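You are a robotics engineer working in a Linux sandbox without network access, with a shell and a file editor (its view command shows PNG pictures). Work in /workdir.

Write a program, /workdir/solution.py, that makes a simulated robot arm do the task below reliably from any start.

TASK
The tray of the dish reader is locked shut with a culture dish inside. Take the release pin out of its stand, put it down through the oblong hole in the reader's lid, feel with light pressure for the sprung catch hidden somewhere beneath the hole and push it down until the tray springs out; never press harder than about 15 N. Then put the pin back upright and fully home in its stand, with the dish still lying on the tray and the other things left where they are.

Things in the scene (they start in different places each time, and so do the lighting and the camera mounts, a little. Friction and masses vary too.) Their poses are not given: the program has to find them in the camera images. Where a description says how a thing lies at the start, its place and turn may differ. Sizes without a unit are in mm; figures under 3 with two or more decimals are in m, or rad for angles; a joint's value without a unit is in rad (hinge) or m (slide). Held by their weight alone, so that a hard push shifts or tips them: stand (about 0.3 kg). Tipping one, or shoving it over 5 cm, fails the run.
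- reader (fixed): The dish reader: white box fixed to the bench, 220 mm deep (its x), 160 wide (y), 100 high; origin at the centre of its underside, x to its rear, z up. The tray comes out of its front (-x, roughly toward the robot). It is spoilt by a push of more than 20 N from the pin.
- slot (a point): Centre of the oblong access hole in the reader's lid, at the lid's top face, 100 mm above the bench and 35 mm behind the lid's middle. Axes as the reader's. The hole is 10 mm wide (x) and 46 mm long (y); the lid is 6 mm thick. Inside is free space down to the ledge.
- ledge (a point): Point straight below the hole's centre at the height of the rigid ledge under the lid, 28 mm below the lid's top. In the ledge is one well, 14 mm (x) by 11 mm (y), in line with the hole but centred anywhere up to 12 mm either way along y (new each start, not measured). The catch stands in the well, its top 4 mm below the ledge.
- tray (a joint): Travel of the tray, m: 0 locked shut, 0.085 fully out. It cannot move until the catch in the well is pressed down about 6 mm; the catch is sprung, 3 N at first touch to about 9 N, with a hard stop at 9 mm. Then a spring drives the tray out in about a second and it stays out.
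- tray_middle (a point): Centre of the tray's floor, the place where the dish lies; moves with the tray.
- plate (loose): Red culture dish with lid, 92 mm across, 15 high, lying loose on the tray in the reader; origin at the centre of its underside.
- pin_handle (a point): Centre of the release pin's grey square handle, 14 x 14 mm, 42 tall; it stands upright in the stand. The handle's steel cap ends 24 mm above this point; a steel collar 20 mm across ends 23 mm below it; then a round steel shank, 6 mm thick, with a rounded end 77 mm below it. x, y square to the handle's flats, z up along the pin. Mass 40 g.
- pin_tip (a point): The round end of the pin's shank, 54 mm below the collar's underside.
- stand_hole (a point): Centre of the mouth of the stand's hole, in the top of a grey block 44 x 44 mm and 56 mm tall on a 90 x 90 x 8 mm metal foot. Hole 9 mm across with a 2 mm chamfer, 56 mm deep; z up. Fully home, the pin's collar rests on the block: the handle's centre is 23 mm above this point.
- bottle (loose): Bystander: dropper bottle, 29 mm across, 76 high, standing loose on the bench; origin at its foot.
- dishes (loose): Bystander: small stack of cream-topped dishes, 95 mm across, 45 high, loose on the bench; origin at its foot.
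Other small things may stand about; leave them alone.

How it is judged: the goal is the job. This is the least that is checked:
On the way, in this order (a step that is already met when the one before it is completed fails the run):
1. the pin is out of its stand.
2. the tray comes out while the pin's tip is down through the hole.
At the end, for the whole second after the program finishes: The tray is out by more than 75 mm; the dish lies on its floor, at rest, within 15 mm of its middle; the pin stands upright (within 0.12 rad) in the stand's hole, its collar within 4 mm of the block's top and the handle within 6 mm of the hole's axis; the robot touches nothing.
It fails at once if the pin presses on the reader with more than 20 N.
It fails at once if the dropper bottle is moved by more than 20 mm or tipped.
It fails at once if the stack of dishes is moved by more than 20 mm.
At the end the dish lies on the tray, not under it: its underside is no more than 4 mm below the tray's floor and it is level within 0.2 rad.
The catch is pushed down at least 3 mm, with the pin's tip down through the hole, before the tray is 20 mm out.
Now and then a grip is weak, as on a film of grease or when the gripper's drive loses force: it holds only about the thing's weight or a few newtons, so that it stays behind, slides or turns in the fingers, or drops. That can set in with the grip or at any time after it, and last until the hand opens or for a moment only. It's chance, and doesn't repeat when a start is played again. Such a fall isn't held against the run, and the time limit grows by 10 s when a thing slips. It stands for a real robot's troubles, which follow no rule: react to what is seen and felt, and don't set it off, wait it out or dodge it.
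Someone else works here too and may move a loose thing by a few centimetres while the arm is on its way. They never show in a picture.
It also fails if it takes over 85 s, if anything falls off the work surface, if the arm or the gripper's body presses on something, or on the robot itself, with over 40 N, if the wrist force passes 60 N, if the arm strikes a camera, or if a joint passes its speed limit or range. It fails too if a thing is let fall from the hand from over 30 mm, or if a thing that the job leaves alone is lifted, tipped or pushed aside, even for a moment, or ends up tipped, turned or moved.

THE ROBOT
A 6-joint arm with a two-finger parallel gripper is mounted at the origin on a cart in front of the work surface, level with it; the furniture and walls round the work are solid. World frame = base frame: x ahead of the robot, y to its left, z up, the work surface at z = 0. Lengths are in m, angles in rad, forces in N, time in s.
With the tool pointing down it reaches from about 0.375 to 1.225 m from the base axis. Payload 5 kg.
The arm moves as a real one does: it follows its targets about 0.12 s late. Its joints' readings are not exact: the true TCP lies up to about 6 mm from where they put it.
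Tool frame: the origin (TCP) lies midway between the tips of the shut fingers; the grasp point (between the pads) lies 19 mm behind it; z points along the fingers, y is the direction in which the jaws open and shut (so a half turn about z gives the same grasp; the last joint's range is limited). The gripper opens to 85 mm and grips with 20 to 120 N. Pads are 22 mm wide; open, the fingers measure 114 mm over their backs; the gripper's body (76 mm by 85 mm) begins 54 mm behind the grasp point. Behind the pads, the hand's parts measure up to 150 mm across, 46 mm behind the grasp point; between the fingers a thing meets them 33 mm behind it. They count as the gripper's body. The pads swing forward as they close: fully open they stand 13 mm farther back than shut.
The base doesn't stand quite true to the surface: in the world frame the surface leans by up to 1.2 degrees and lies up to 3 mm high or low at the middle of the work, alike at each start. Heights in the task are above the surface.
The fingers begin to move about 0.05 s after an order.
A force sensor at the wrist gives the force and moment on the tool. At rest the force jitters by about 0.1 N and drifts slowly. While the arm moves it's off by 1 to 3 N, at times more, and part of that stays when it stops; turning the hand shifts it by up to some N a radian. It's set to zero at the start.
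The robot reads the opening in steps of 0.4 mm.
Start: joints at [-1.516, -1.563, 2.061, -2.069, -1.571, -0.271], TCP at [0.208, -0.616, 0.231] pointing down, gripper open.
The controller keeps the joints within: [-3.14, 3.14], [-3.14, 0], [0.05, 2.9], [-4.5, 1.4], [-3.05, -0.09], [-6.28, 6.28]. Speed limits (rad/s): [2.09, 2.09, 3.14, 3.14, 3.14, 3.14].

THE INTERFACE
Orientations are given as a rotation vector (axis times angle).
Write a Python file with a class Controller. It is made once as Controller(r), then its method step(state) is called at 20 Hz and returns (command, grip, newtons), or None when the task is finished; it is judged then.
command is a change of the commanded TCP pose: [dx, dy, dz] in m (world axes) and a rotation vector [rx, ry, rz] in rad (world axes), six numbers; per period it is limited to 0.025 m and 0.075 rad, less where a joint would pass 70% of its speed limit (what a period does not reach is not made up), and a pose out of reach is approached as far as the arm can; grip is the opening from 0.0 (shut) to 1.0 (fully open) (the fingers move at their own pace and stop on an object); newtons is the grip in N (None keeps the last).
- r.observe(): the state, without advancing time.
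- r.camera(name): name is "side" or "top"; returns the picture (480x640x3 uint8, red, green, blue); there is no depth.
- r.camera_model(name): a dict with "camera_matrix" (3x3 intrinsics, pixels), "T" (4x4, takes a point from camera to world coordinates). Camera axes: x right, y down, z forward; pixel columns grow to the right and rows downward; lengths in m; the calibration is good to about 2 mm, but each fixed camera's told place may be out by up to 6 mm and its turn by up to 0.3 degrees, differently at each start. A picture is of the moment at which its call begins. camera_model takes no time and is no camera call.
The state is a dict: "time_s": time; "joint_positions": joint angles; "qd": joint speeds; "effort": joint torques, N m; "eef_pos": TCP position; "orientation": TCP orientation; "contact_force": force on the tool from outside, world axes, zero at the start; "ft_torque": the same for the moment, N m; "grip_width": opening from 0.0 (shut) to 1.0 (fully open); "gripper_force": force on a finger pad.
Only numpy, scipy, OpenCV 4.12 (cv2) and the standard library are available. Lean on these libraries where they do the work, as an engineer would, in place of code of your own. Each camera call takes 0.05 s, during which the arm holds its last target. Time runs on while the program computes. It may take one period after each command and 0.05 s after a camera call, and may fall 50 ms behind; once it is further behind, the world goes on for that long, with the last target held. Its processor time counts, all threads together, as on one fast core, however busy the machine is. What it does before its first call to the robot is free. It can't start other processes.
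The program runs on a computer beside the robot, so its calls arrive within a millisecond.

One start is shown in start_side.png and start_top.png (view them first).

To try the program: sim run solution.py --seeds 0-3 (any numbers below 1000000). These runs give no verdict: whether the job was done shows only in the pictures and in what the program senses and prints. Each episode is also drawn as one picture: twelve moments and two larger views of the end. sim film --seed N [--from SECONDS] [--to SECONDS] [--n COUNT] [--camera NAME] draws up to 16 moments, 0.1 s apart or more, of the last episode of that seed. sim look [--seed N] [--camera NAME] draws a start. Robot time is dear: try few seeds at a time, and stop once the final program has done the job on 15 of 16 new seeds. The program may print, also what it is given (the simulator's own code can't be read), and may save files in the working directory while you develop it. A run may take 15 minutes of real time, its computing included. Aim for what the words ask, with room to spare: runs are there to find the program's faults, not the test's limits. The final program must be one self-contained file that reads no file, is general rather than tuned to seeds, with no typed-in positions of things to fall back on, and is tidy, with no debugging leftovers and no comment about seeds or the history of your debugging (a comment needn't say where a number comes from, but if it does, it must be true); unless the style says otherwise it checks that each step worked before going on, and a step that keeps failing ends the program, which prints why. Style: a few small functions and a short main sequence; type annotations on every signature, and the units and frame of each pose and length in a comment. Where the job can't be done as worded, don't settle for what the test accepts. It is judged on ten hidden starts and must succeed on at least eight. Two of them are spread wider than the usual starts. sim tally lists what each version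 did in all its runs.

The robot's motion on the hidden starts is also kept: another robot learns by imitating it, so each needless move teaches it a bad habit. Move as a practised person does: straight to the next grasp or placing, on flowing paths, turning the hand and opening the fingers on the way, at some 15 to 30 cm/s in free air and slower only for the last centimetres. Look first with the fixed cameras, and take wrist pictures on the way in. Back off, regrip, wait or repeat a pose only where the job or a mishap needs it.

View /workdir/start_side.png

View /workdir/start_top.png

```bash
cd /workdir; ls -la; sim --help; sim run --help; sim look --help; sim film --help; nproc; python3 -c "import matplotlib; print(1)"
```

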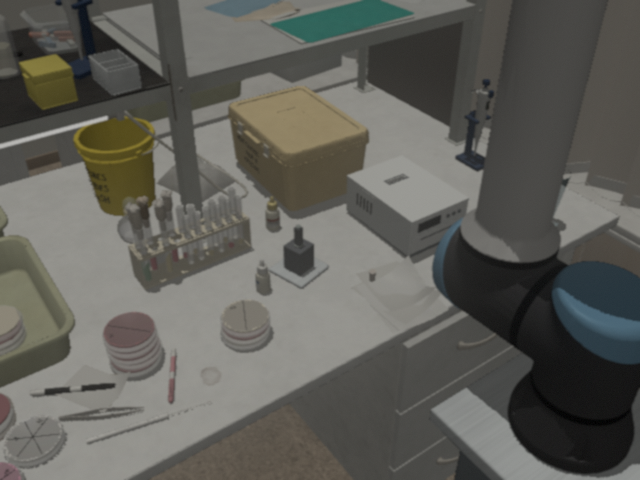

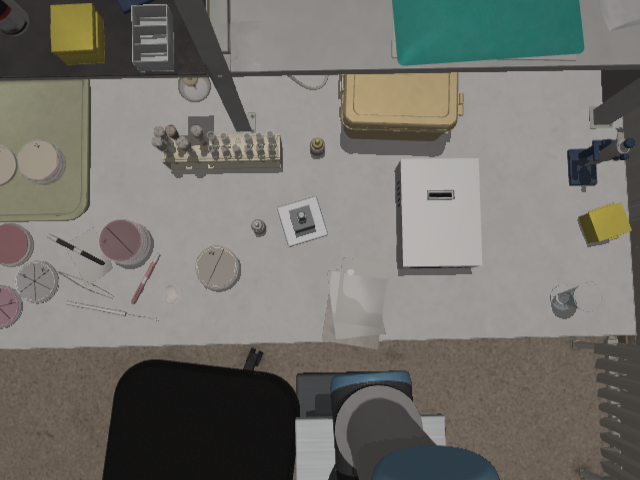

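```text
total 668
drwxr-xr-x  3 agent agent   4096 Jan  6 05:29 .
drwxr-xr-x 23 root  root    4096 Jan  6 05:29 ..
drwxr-xr-x  2 agent agent   4096 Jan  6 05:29 pics
-rw-r--r--  1 agent agent 354200 Jan  1  1970 start_side.png
-rw-r--r--  1 agent agent 313977 Jan  1  1970 start_top.png
usage: sim [-h] {run,look,film,tally} ...

positional arguments:
  {run,look,film,tally}

options:
  -h, --help            show this help message and exit
usage: sim run [-h] [--seeds SEEDS] [--film] program

positional arguments:
  program

options:
  -h, --help     show this help message and exit
  --seeds SEEDS
  --film
usage: sim look [-h] [--seed SEED] [--camera CAMERA]

options:
  -h, --help       show this help message and exit
  --seed SEED
  --camera CAMERA
usage: sim film [-h] [--seed SEED] [--from START] [--to STOP] [--n N]
                [--camera CAMERA]

options:
  -h, --help       show this help message and exit
  --seed SEED
  --from START
  --to STOP
  --n N
  --camera CAMERA
4
Traceback (most recent call last):
  File "<string>", line 1, in <module>
    import matplotlib; print(1)
    ^^^^^^^^^^^^^^^^^
ModuleNotFoundError: No module named 'matplotlib'
```

```bash
cd /workdir; for s in 0 1 2 3 4 5; do sim look --seed $s; done; ls -la pics; sim tally
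```

```text
picture: /workdir/pics/look_1.png
picture: /workdir/pics/look_2.png
picture: /workdir/pics/look_3.png
picture: /workdir/pics/look_4.png
picture: /workdir/pics/look_5.png
picture: /workdir/pics/look_6.png
total 2168
drwxr-xr-x 2 agent agent   4096 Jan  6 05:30 .
drwxr-xr-x 3 agent agent   4096 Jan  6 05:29 ..
-rw-r--r-- 1 agent agent 360806 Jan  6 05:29 look_1.png
-rw-r--r-- 1 agent agent 366724 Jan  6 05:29 look_2.png
-rw-r--r-- 1 agent agent 363442 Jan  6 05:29 look_3.png
-rw-r--r-- 1 agent agent 367073 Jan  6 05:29 look_4.png
-rw-r--r-- 1 agent agent 359579 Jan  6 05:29 look_5.png
-rw-r--r-- 1 agent agent 384129 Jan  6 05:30 look_6.png
no runs yet
```

```bash
cd /workdir; mkdir -p dev data; cat > dev/grab.py <<'E'
import numpy as np, pickle, os, glob
class Controller:
    def __init__(s, r):
        s.r=r
        d={}
        for n in ("top","side"):
            d[n]=[r.camera(n) for _ in range(3)]; d[n+"_m"]=r.camera_model(n)
        d["state"]=r.observe()
        k=len(glob.glob("/workdir/data/g*.pkl"))
        pickle.dump(d,open(f"/workdir/data/g{k:03d}.pkl","wb"))
        print(k,d["top_m"],d["side_m"],d["state"])
    def step(s,st): return None
E
sim run dev/grab.py --seeds 0-0; ls data pics
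```

View /workdir/pics/look_2.png

```text
seed 0: ran (1.6 s)
  peaks (forces smoothed over 0.04 s; joint_speed as a share of its limit): {'wrist_N': 0.04, 'joint_speed': 0.0}
  printed:
    0 {'camera_matrix': array([[643.5607553 ,   0.        , 322.57350809],
           [  0.        , 643.5607553 , 243.80196772],
           [  0.        ,   0.        ,   1.        ]]), 'T': array([[ 0.00275175, -0.99534726,  0.09631331,  0.4127002 ],
           [-0.99992244, -0.00390869, -0.01182565,  0.127516  ],
           [ 0.01214708, -0.0962733 , -0.99528081,  1.39317678],
           [ 0.        ,  0.        ,  0.        ,  1.        ]])} {'camera_matrix': array([[674.32993803,   0.        , 321.80039327],
           [  0.        , 674.32993803, 239.53982212],
           [  0.        ,   0.        ,   1.        ]]), 'T': array([[-0.60502043, -0.46772003,  0.64435103, -0.33774342],
           [-0.79620787,  0.35356115, -0.49096592,  0.73552109],
           [ 0.0018171 , -0.81008178, -0.58631409,  0.86219661],
           [ 0.        ,  0.        ,  0.        ,  1.        ]])} {'time_s': 0.3, 'joint_positions': array([-1.51596474, -1.56327724,  2.06122235, -2.06879659, -1.57082352,
           -0.27099986]), 'qd': array([-0.00049237,  0.00322935, -0.0013435 , -0.00047225, -0.00220255,
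            0.00046893]), 'effort': array([ 8.91044543e-01, -4.27518269e+01, -4.13030971e+01, -4.01042595e+00,
            1.00244174e-01, -9.94468163e-03]), 'eef_pos': array([ 0.20805369, -0.61580955,  0.23131759]), 'orientation': array([ 2.55228656e+00, -1.83168245e+00,  2.10090843e-05]), 'contact_force': array([-0.05416755, -0.02306467, -0.03463321]), 'ft_torque': array([ 0.00107424,  0.00591799, -0.0057391 ]), 'gripper_force': 0.0, 'grip_width': 1.0012997658079623}
1 run
data:
g000.pkl

pics:
look_1.png
look_2.png
look_3.png
look_4.png
look_5.png
look_6.png
```

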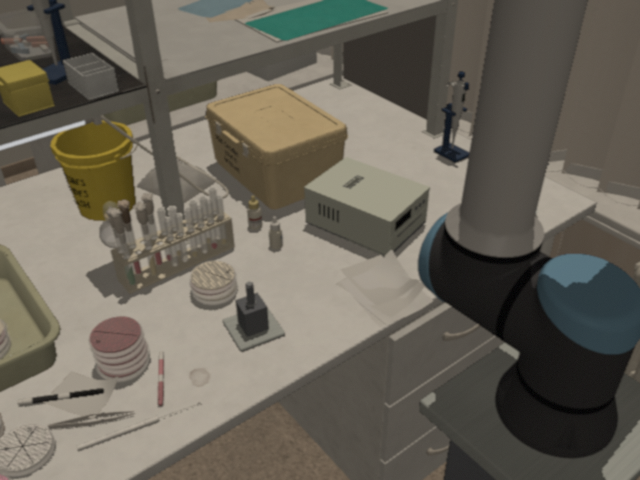

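```bash
cd /workdir; sed -i 's/print(k.*/print(k)/' dev/grab.py; for s in $(seq 1 19); do sim run dev/grab.py --seeds $s-$s | tr '\n' ' ' | cut -c1-30; done; ls data
cat > dev/sheet.py <<'E'
import pickle,cv2,numpy as np,glob
D=[pickle.load(open(f,'rb')) for f in sorted(glob.glob('data/g*.pkl'))]
for n,box in (('top',(150,100,560,340)),('side',(150,110,560,390))):
    ims=[d[n][0][box[1]:box[3],box[0]:box[2],::-1] for d in D]
    cv2.imwrite(f'pics/sheet_{n}.png',np.vstack([np.hstack(ims[i:i+4]) for i in range(0,20,4)]))
for d in D: print(d['top_m']['T'][:3,3].round(3),d['top_m']['camera_matrix'][0,0].round(),d['side_m']['T'][:3,3].round(3), np.std(d['top'][0].astype(float)-d['top'][1]).round(2))
E
python3 dev/sheet.py
```

View /workdir/pics/sheet_top.png

View /workdir/pics/sheet_side.png

```text
seed 1: ran (1.6 s)   peaks (f
seed 2: ran (1.6 s)   peaks (f
seed 3: ran (1.6 s)   peaks (f
seed 4: ran (1.6 s)   peaks (f
seed 5: ran (1.6 s)   peaks (f
seed 6: ran (1.6 s)   peaks (f
seed 7: ran (1.6 s)   peaks (f
seed 8: ran (1.6 s)   peaks (f
seed 9: ran (1.6 s)   peaks (f
seed 10: ran (1.6 s)   peaks (
seed 11: ran (1.6 s)   peaks (
seed 12: ran (1.6 s)   peaks (
seed 13: ran (1.6 s)   peaks (
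seed 14: ran (1.6 s)   peaks (
seed 15: ran (1.6 s)   peaks (
seed 16: ran (1.6 s)   peaks (
seed 17: ran (1.6 s)   peaks (
seed 18: ran (1.6 s)   peaks (
seed 19: ran (1.6 s)   peaks (
g000.pkl
g001.pkl
g002.pkl
g003.pkl
g004.pkl
g005.pkl
g006.pkl
g007.pkl
g008.pkl
g009.pkl
g010.pkl
g011.pkl
g012.pkl
g013.pkl
g014.pkl
g015.pkl
g016.pkl
g017.pkl
g018.pkl
g019.pkl
[0.413 0.128 1.393] 644.0 [-0.338  0.736  0.862] 0.65
[0.412 0.117 1.389] 644.0 [-0.32   0.741  0.885] 0.66
[0.399 0.11  1.418] 644.0 [-0.315  0.736  0.88 ] 0.65
[0.414 0.109 1.413] 644.0 [-0.338  0.733  0.877] 0.65
[0.415 0.115 1.385] 644.0 [-0.331  0.742  0.886] 0.65
[0.389 0.115 1.416] 644.0 [-0.309  0.73   0.871] 0.67
[0.397 0.097 1.417] 644.0 [-0.335  0.731  0.886] 0.67
[0.414 0.126 1.385] 644.0 [-0.336  0.716  0.857] 0.68
[0.388 0.122 1.408] 644.0 [-0.309  0.744  0.879] 0.66
[0.387 0.111 1.413] 644.0 [-0.319  0.716  0.869] 0.65
[0.402 0.112 1.419] 644.0 [-0.323  0.756  0.862] 0.62
[0.39  0.114 1.387] 644.0 [-0.332  0.733  0.867] 0.65
[0.394 0.108 1.419] 644.0 [-0.315  0.724  0.882] 0.66
[0.413 0.101 1.396] 644.0 [-0.311  0.718  0.866] 0.63
[0.389 0.111 1.387] 644.0 [-0.305  0.75   0.866] 0.65
[0.393 0.1   1.386] 644.0 [-0.305  0.719  0.88 ] 0.61
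[0.387 0.111 1.418] 644.0 [-0.304  0.727  0.88 ] 0.65
[0.41  0.123 1.384] 644.0 [-0.327  0.716  0.881] 0.64
[0.384 0.103 1.412] 644.0 [-0.332  0.734  0.896] 0.66
[0.394 0.106 1.415] 644.0 [-0.33   0.75   0.866] 0.63
```

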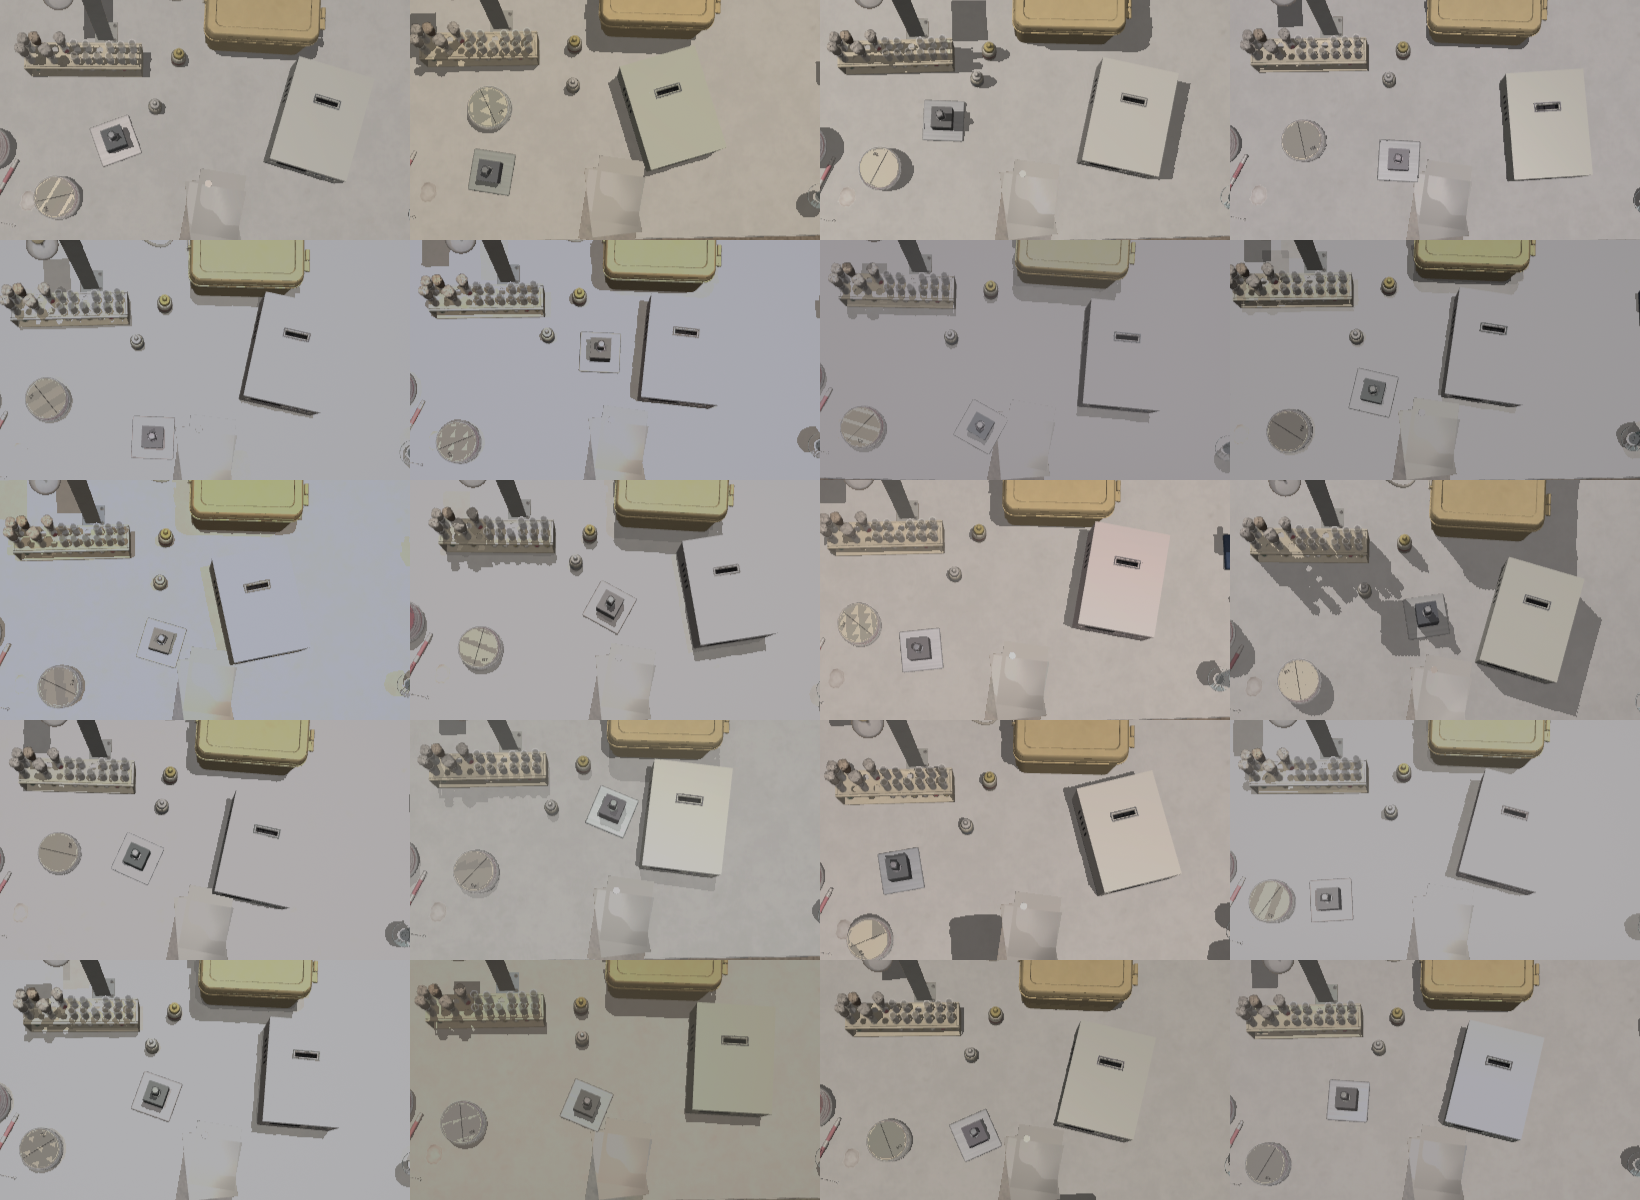

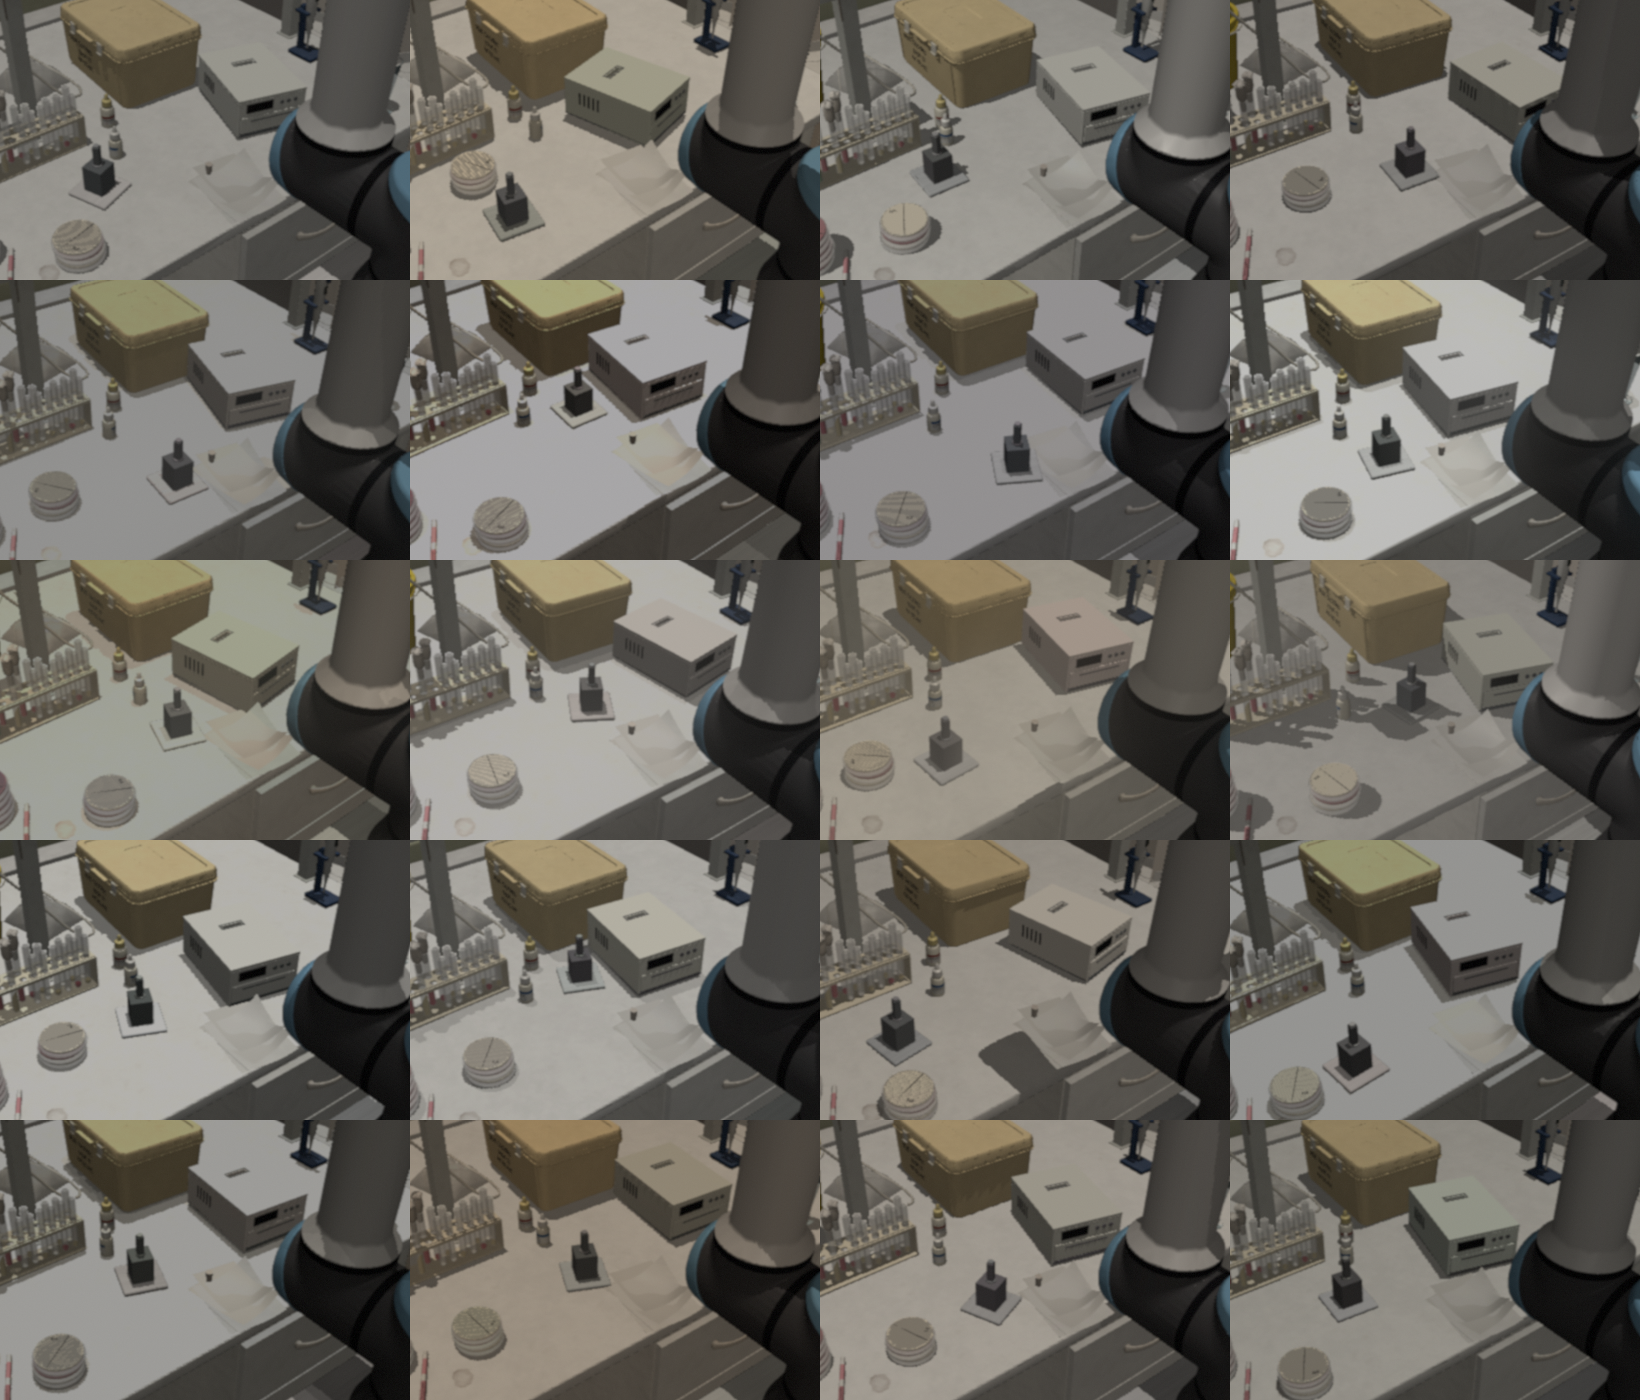

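```bash
cd /workdir; cat > dev/zoom.py <<'E'
import pickle,cv2,numpy as np,glob
D=[pickle.load(open(f,'rb')) for f in sorted(glob.glob('data/g*.pkl'))]
P={0:((116,140),(327,101),(99,175),(245,62)),3:((168,160),(317,106),(180,155),(268,64)),6:((160,187),(307,97),(196,172),(260,60)),11:((197,135),(307,122),(181,128),(260,73)),13:((202,90),(279,79),(169,122),(225,75))}
rows=[]
for k,p in P.items():
    r=[]
    for (u,v),n in zip(p,('top','top','side','side')):
        u+=150; v+=100 if n=='top' else 110
        im=np.mean(D[k][n],0)[v-36:v+36,u-36:u+36,::-1]
        r.append(cv2.resize(np.clip(im*1.3,0,255).astype(np.uint8),None,fx=5,fy=5,interpolation=cv2.INTER_CUBIC))
    rows.append(np.hstack(r))
cv2.imwrite('pics/z.png',np.vstack(rows))
E
python3 dev/zoom.py
```

View /workdir/pics/z.png

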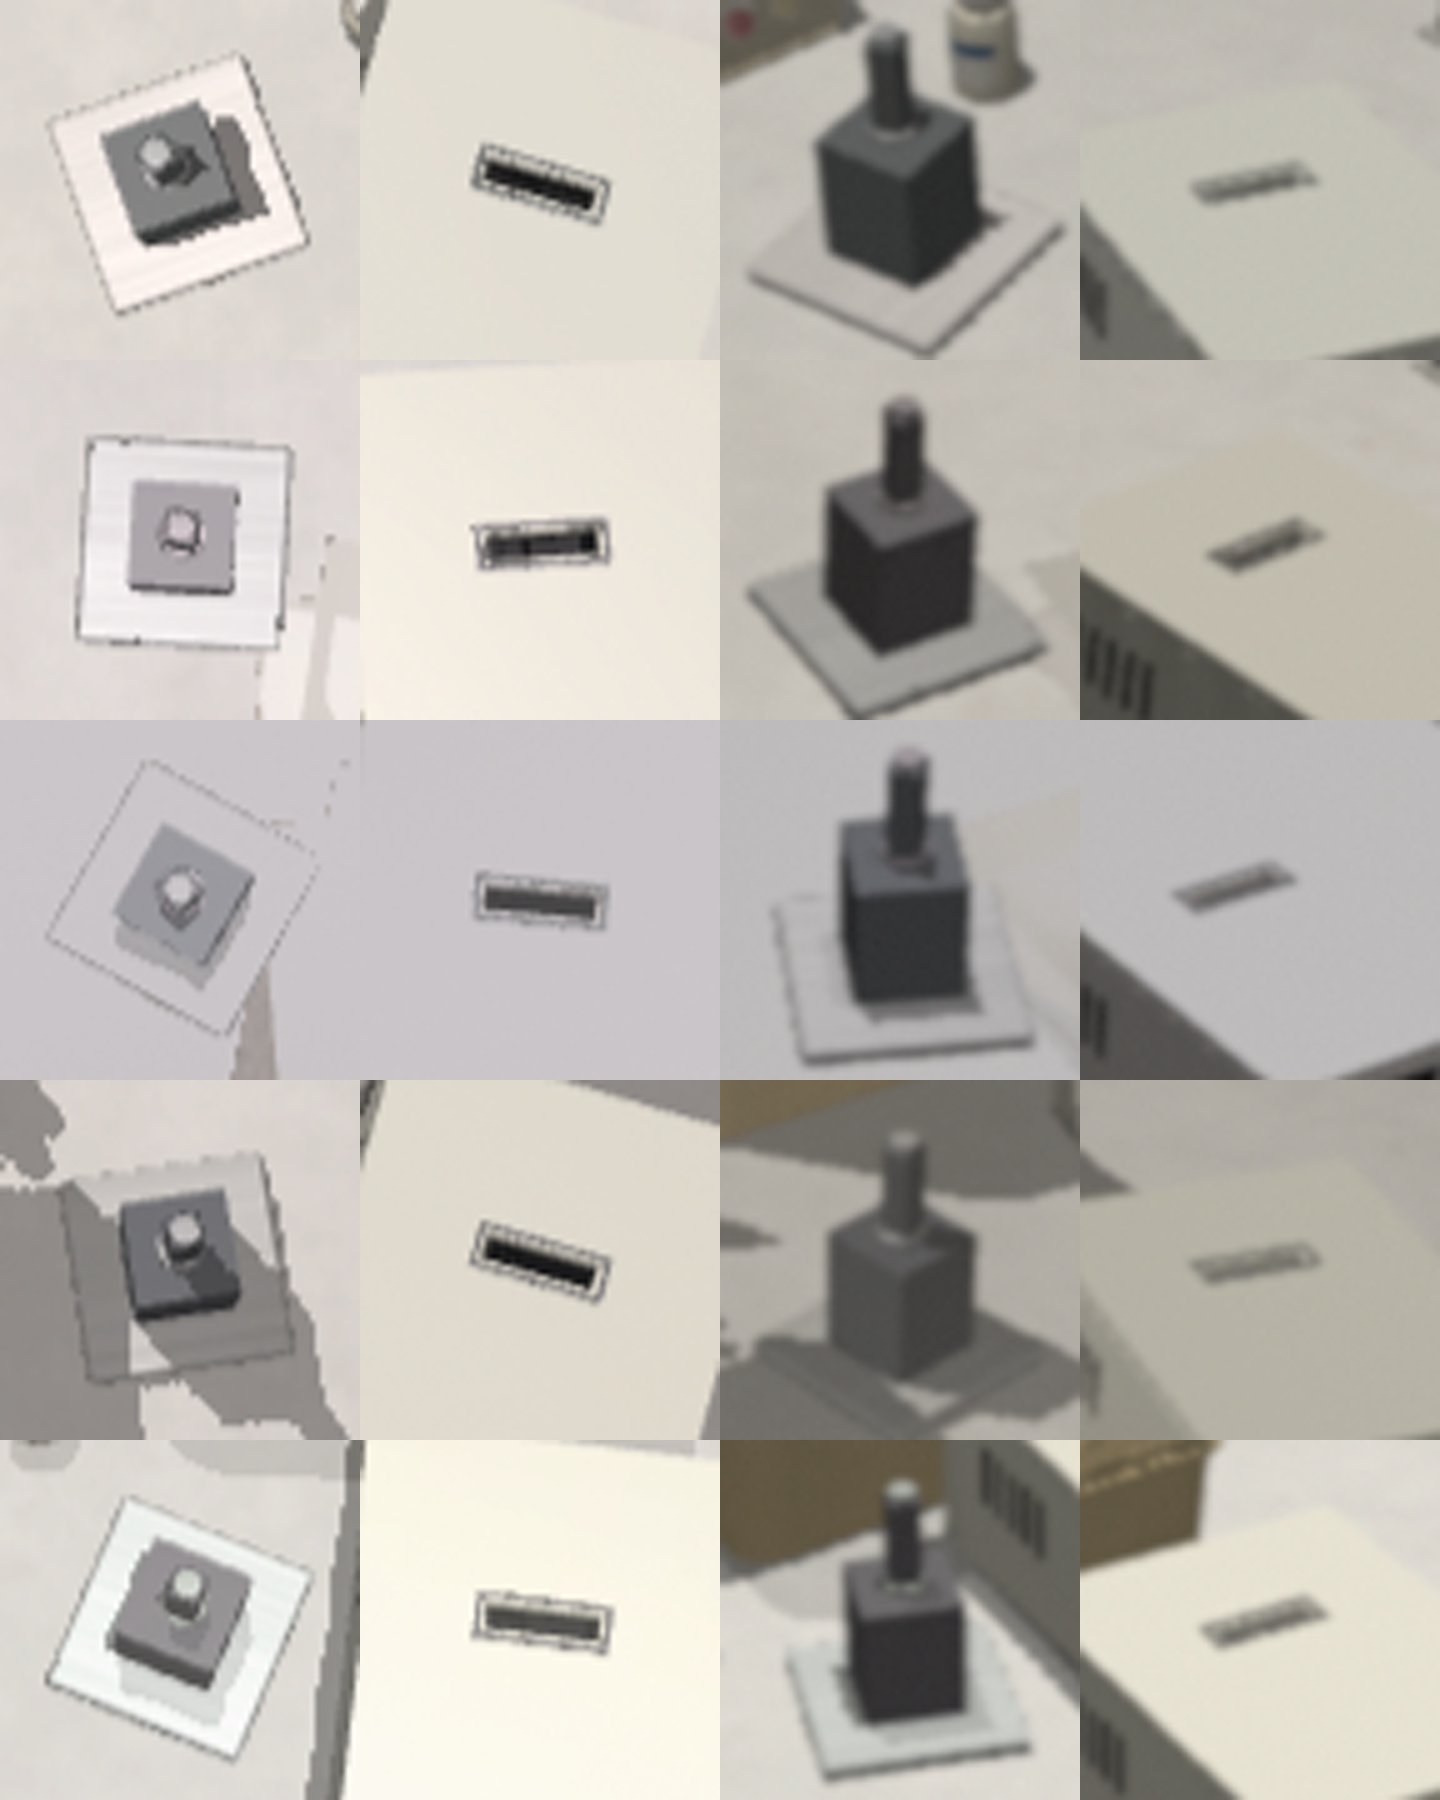

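```bash
cd /workdir; cat > dev/p0.py <<'E'
import pickle,cv2,numpy as np,glob,time
from scipy import ndimage, optimize
D=[pickle.load(open(f,'rb')) for f in sorted(glob.glob('data/g*.pkl'))]
def proj(m,P):
    T=m['T'];K=m['camera_matrix'];c=(P-T[:3,3])@T[:3,:3]
    return c[...,:2]/c[...,2:]*K[0,0]+K[:2,2]
def back(m,uv,z):
    T=m['T'];d=T[:3,:3]@np.linalg.solve(m['camera_matrix'],[*uv,1]);return T[:3,3]+d*(z-T[2,3])/d[2]
def rect(img,m,c,yaw,half,res):
    a=np.arange(-half,half+res/2,res);X,Y=np.meshgrid(a,a,indexing='ij')
    P=np.stack([c[0]+X*np.cos(yaw)-Y*np.sin(yaw),c[1]+X*np.sin(yaw)+Y*np.cos(yaw),0*X+c[2]],-1)
    uv=proj(m,P).astype(np.float32)
    return cv2.remap(img,uv,None,cv2.INTER_CUBIC)
if __name__=='__main__':
  out=[];out2=[]
  for d in D:
    g=cv2.cvtColor(d['top'][0],cv2.COLOR_RGB2GRAY).astype(np.float32)
    bg=cv2.morphologyEx(g,cv2.MORPH_CLOSE,np.ones((15,15)))
    m=cv2.morphologyEx((g<0.85*bg).astype(np.uint8),cv2.MORPH_CLOSE,np.ones((3,3)))
    res=[]
    for c in cv2.findContours(m,cv2.RETR_LIST,cv2.CHAIN_APPROX_NONE)[0]:
        (u,v),(a,b),ang=cv2.minAreaRect(c)
        if 20<max(a,b)<32 and 3<min(a,b)<13:
            p=back(d['top_m'],(u,v),.1)
            pts=np.array([back(d['top_m'],q,.1)[:2] for q in c[:,0]]);w=np.linalg.svd(pts-pts.mean(0))[2][1];yaw=np.arctan(w[1]/w[0])
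            R=rect(g,d['top_m'],p,yaw,.05,.002);M=np.ones_like(R,bool);M[18:33,8:43]=0
            res.append((R[M].std()/R[M].mean(),p,yaw,a,b))
    res.sort(key=lambda r:r[0]);s,p,yaw,a,b=res[0]
    print(round(s,3),p.round(3),round(yaw,2),round(a),round(b),[round(r[0],2) for r in res[1:3]])
    out.append(rect(g,d['top_m'],p,yaw,.04,.00025)[80:240])
  out.append(np.mean(out,0)); out+= [out[-1]]*3
  cv2.imwrite('pics/z.png',np.vstack([np.hstack(out[i:i+4]) for i in range(0,24,4)])*1.3)
  print(out[-1][:,130:190].mean(1)[::2].round()); print(out[-1][70:90].mean(0)[::2].round())
E
python3 dev/p0.py
```

View /workdir/pics/z.png

```text
0.004 [ 0.626 -0.202  0.1  ] -0.28 27 10 [np.float32(0.05), np.float32(0.09)]
0.004 [ 0.611 -0.079  0.1  ] 0.27 10 27 [np.float32(0.05), np.float32(0.18)]
0.004 [ 0.606 -0.195  0.1  ] -0.25 27 9 [np.float32(0.04), np.float32(0.05)]
0.011 [ 0.593 -0.199  0.1  ] 0.04 9 27 [np.float32(0.14), np.float32(0.19)]
0.003 [ 0.634 -0.164  0.1  ] -0.26 27 10 [np.float32(0.05), np.float32(0.05)]
0.003 [ 0.632 -0.12   0.1  ] -0.13 26 9 [np.float32(0.23), np.float32(0.26)]
0.003 [ 0.621 -0.186  0.1  ] -0.07 26 9 [np.float32(0.11), np.float32(0.19)]
0.002 [ 0.626 -0.108  0.1  ] -0.16 27 10 [np.float32(0.12), np.float32(0.13)]
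0.002 [ 0.605 -0.086  0.1  ] 0.19 10 27 [np.float32(0.13), np.float32(0.2)]
0.002 [ 0.644 -0.181  0.1  ] 0.16 9 26 [np.float32(0.05), np.float32(0.06)]
0.008 [ 0.642 -0.204  0.1  ] -0.2 27 9 [np.float32(0.16), np.float32(0.18)]
0.003 [ 0.585 -0.17   0.1  ] -0.29 28 10 [np.float32(0.17), np.float32(0.19)]
0.002 [ 0.6   -0.099  0.1  ] -0.2 27 10 [np.float32(0.21), np.float32(0.26)]
0.005 [ 0.642 -0.113  0.1  ] -0.15 28 10 [np.float32(0.16), np.float32(0.24)]
0.006 [ 0.635 -0.164  0.1  ] 0.21 10 28 [np.float32(0.16), np.float32(0.24)]
0.002 [ 0.626 -0.12   0.1  ] -0.28 27 9 [np.float32(0.06), np.float32(0.1)]
0.002 [ 0.618 -0.177  0.1  ] -0.1 27 10 [np.float32(0.05), np.float32(0.11)]
0.003 [ 0.631 -0.206  0.1  ] -0.09 10 27 [np.float32(0.11), np.float32(0.21)]
0.008 [ 0.611 -0.131  0.1  ] -0.25 27 10 [np.float32(0.1), np.float32(0.11)]
0.003 [ 0.614 -0.1    0.1  ] -0.25 27 9 [np.float32(0.04), np.float32(0.19)]
[172. 172. 172. 172. 172. 172. 172. 172. 172. 172. 172. 172. 173. 173.
 172. 171. 169. 165. 159. 152. 144. 136. 129. 125. 124. 127. 130. 130.
 124. 111.  92.  72.  54.  41.  35.  33.  33.  33.  33.  32.  30.  29.
  30.  33.  39.  49.  62.  77.  92. 106. 119. 128. 134. 136. 135. 131.
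 128. 127. 131. 138. 148. 158. 166. 170. 173. 173. 173. 172. 172. 172.
 171. 171. 171. 171. 171. 171. 171. 171. 171. 171.]
[171. 171. 171. 171. 171. 171. 171. 171. 171. 171. 171. 171. 172. 172.
 172. 172. 172. 172. 172. 173. 172. 170. 164. 155. 143. 130. 120. 117.
 120. 129. 139. 146. 143. 130. 109.  85.  63.  45.  34.  29.  27.  27.
  27.  28.  29.  30.  30.  31.  32.  32.  33.  33.  33.  33.  32.  32.
  32.  33.  33.  33.  33.  33.  33.  33.  33.  33.  33.  33.  33.  33.
  33.  33.  34.  34.  34.  33.  33.  32.  32.  32.  32.  32.  32.  32.
  33.  33.  33.  33.  33.  33.  32.  32.  32.  32.  32.  32.  33.  33.
  33.  33.  34.  34.  34.  34.  34.  34.  34.  34.  34.  34.  34.  34.
  34.  33.  33.  33.  33.  34.  34.  34.  35.  37.  41.  48.  59.  75.
  95. 116. 133. 142. 142. 134. 123. 117. 119. 129. 142. 156. 167. 173.
 174. 174. 173. 172. 172. 172. 172. 172. 172. 172. 172. 172. 172. 172.
 172. 172. 172. 172. 172. 172. 172.]
[ WARN:0@0.676] global loadsave.cpp:1063 imwrite_ Unsupported depth image for selected encoder is fallbacked to CV_8U.
```

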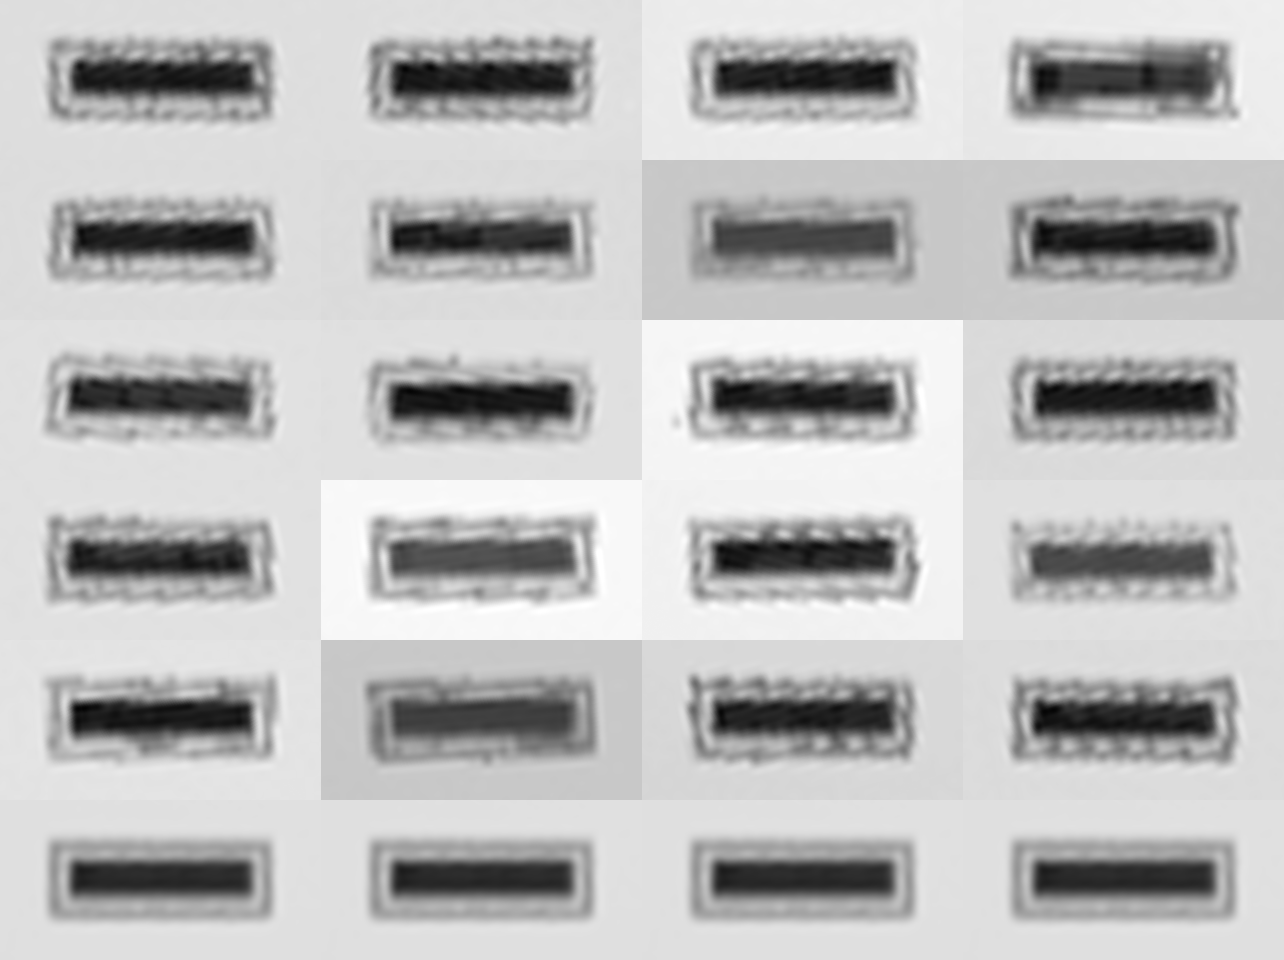

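```bash
cd /workdir; cat > dev/p1.py <<'E'
from p0 import *
def rz(a): return np.array([[np.cos(a),-np.sin(a),0],[np.sin(a),np.cos(a),0],[0,0,1]])
def grads(img):
    g=np.log(cv2.cvtColor(img,cv2.COLOR_RGB2GRAY).astype(np.float32)+10)
    g=cv2.GaussianBlur(g,(0,0),0.6)
    return np.dstack([cv2.Sobel(g,cv2.CV_32F,1,0),cv2.Sobel(g,cv2.CV_32F,0,1)])/8
def plan(img,m,z,res=.002):
    X,Y=np.meshgrid(np.arange(.3,.85,res),np.arange(-.4,.6,res),indexing='ij')
    P=np.dstack([X,Y,0*X+z]);return cv2.remap(img,proj(m,P).astype(np.float32),None,cv2.INTER_LINEAR,borderMode=cv2.BORDER_REPLICATE),P
def square(G,side,yaw):
    S=[]
    for a in (yaw,yaw+np.pi/2):
        n=np.array([np.sin(a),np.cos(a)]);t=np.array([n[1],-n[0]])
        e=np.minimum(np.abs(G@n.astype(np.float32))-np.abs(G@t.astype(np.float32)),0.03)
        e=np.maximum(e,0)
        for sg in(1,-1):
            k=np.zeros((71,71),np.float32);c=35+sg*n*side/.004
            cv2.line(k,np.rint(c-t*side/.0045).astype(int),np.rint(c+t*side/.0045).astype(int),1)
            S.append(cv2.filter2D(e,-1,k/k.sum()))
    return np.mean(np.sqrt(np.maximum(S,0)),0)
if __name__=='__main__':
  out=[];R=[]
  for d in D:
    t=time.process_time()
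    im,m=d['top'][0],d['top_m']
    A,P=plan(im,m,.008);B,_=plan(im,m,.064);GA,GB=grads(A),grads(B)
    ys=np.arange(0,np.pi/2,np.pi/30)
    S=np.array([square(GA,.09,y)+square(GB,.044,y) for y in ys])
    k,i,j=np.unravel_index(S.argmax(),S.shape);M=S.max(0).copy();b=M[i,j];M[max(0,i-15):i+15,j-15:j+15]=0
    print(P[i,j].round(3),ys[k].round(2),b.round(3),M.max().round(3),round(time.process_time()-t,2))
    R.append((P[i,j],ys[k]))
    out.append(rect(np.mean(d['top'],0),m,[*P[i,j,:2],.10],ys[k],.035,.00025)[...,::-1])
  cv2.imwrite('pics/z.png',np.vstack([np.hstack(out[i:i+5]) for i in range(0,20,5)])*1.3)
  pickle.dump(R,open('data/stands.pk','wb'))
E
python3 dev/p1.py
```

View /workdir/pics/z.png

```text
[0.552 0.236 0.008] 0.31 0.313 0.239 0.69
[0.456 0.29  0.008] 1.36 0.322 0.255 0.66
[0.588 0.208 0.008] 1.47 0.314 0.243 0.66
[0.492 0.106 0.008] 1.47 0.331 0.258 0.65
[0.436 0.134 0.008] 1.47 0.3 0.263 0.66
[0.61  0.058 0.008] 1.47 0.302 0.246 0.66
[0.43  0.116 0.008] 1.05 0.311 0.271 0.66
[0.502 0.136 0.008] 1.36 0.333 0.265 0.66
[0.504 0.114 0.008] 1.26 0.313 0.253 0.65
[0.582 0.058 0.008] 1.05 0.325 0.273 0.66
[0.478 0.238 0.008] 0.1 0.317 0.237 0.66
[0.564 0.052 0.008] 0.21 0.309 0.241 0.66
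[0.548 0.168 0.008] 1.15 0.316 0.255 0.65
[0.634 0.044 0.008] 1.15 0.321 0.252 0.65
[0.542 0.306 0.008] 0.1 0.315 0.254 0.66
[0.454 0.264 0.008] 0.1 0.305 0.254 0.64
[0.544 0.136 0.008] 1.26 0.324 0.261 0.62
[0.516 0.096 0.008] 1.15 0.33 0.269 0.63
[0.472 0.152 0.008] 0.42 0.326 0.251 0.64
[0.548 0.222 0.008] 1.47 0.335 0.259 0.68
[ WARN:0@13.512] global loadsave.cpp:1063 imwrite_ Unsupported depth image for selected encoder is fallbacked to CV_8U.
```

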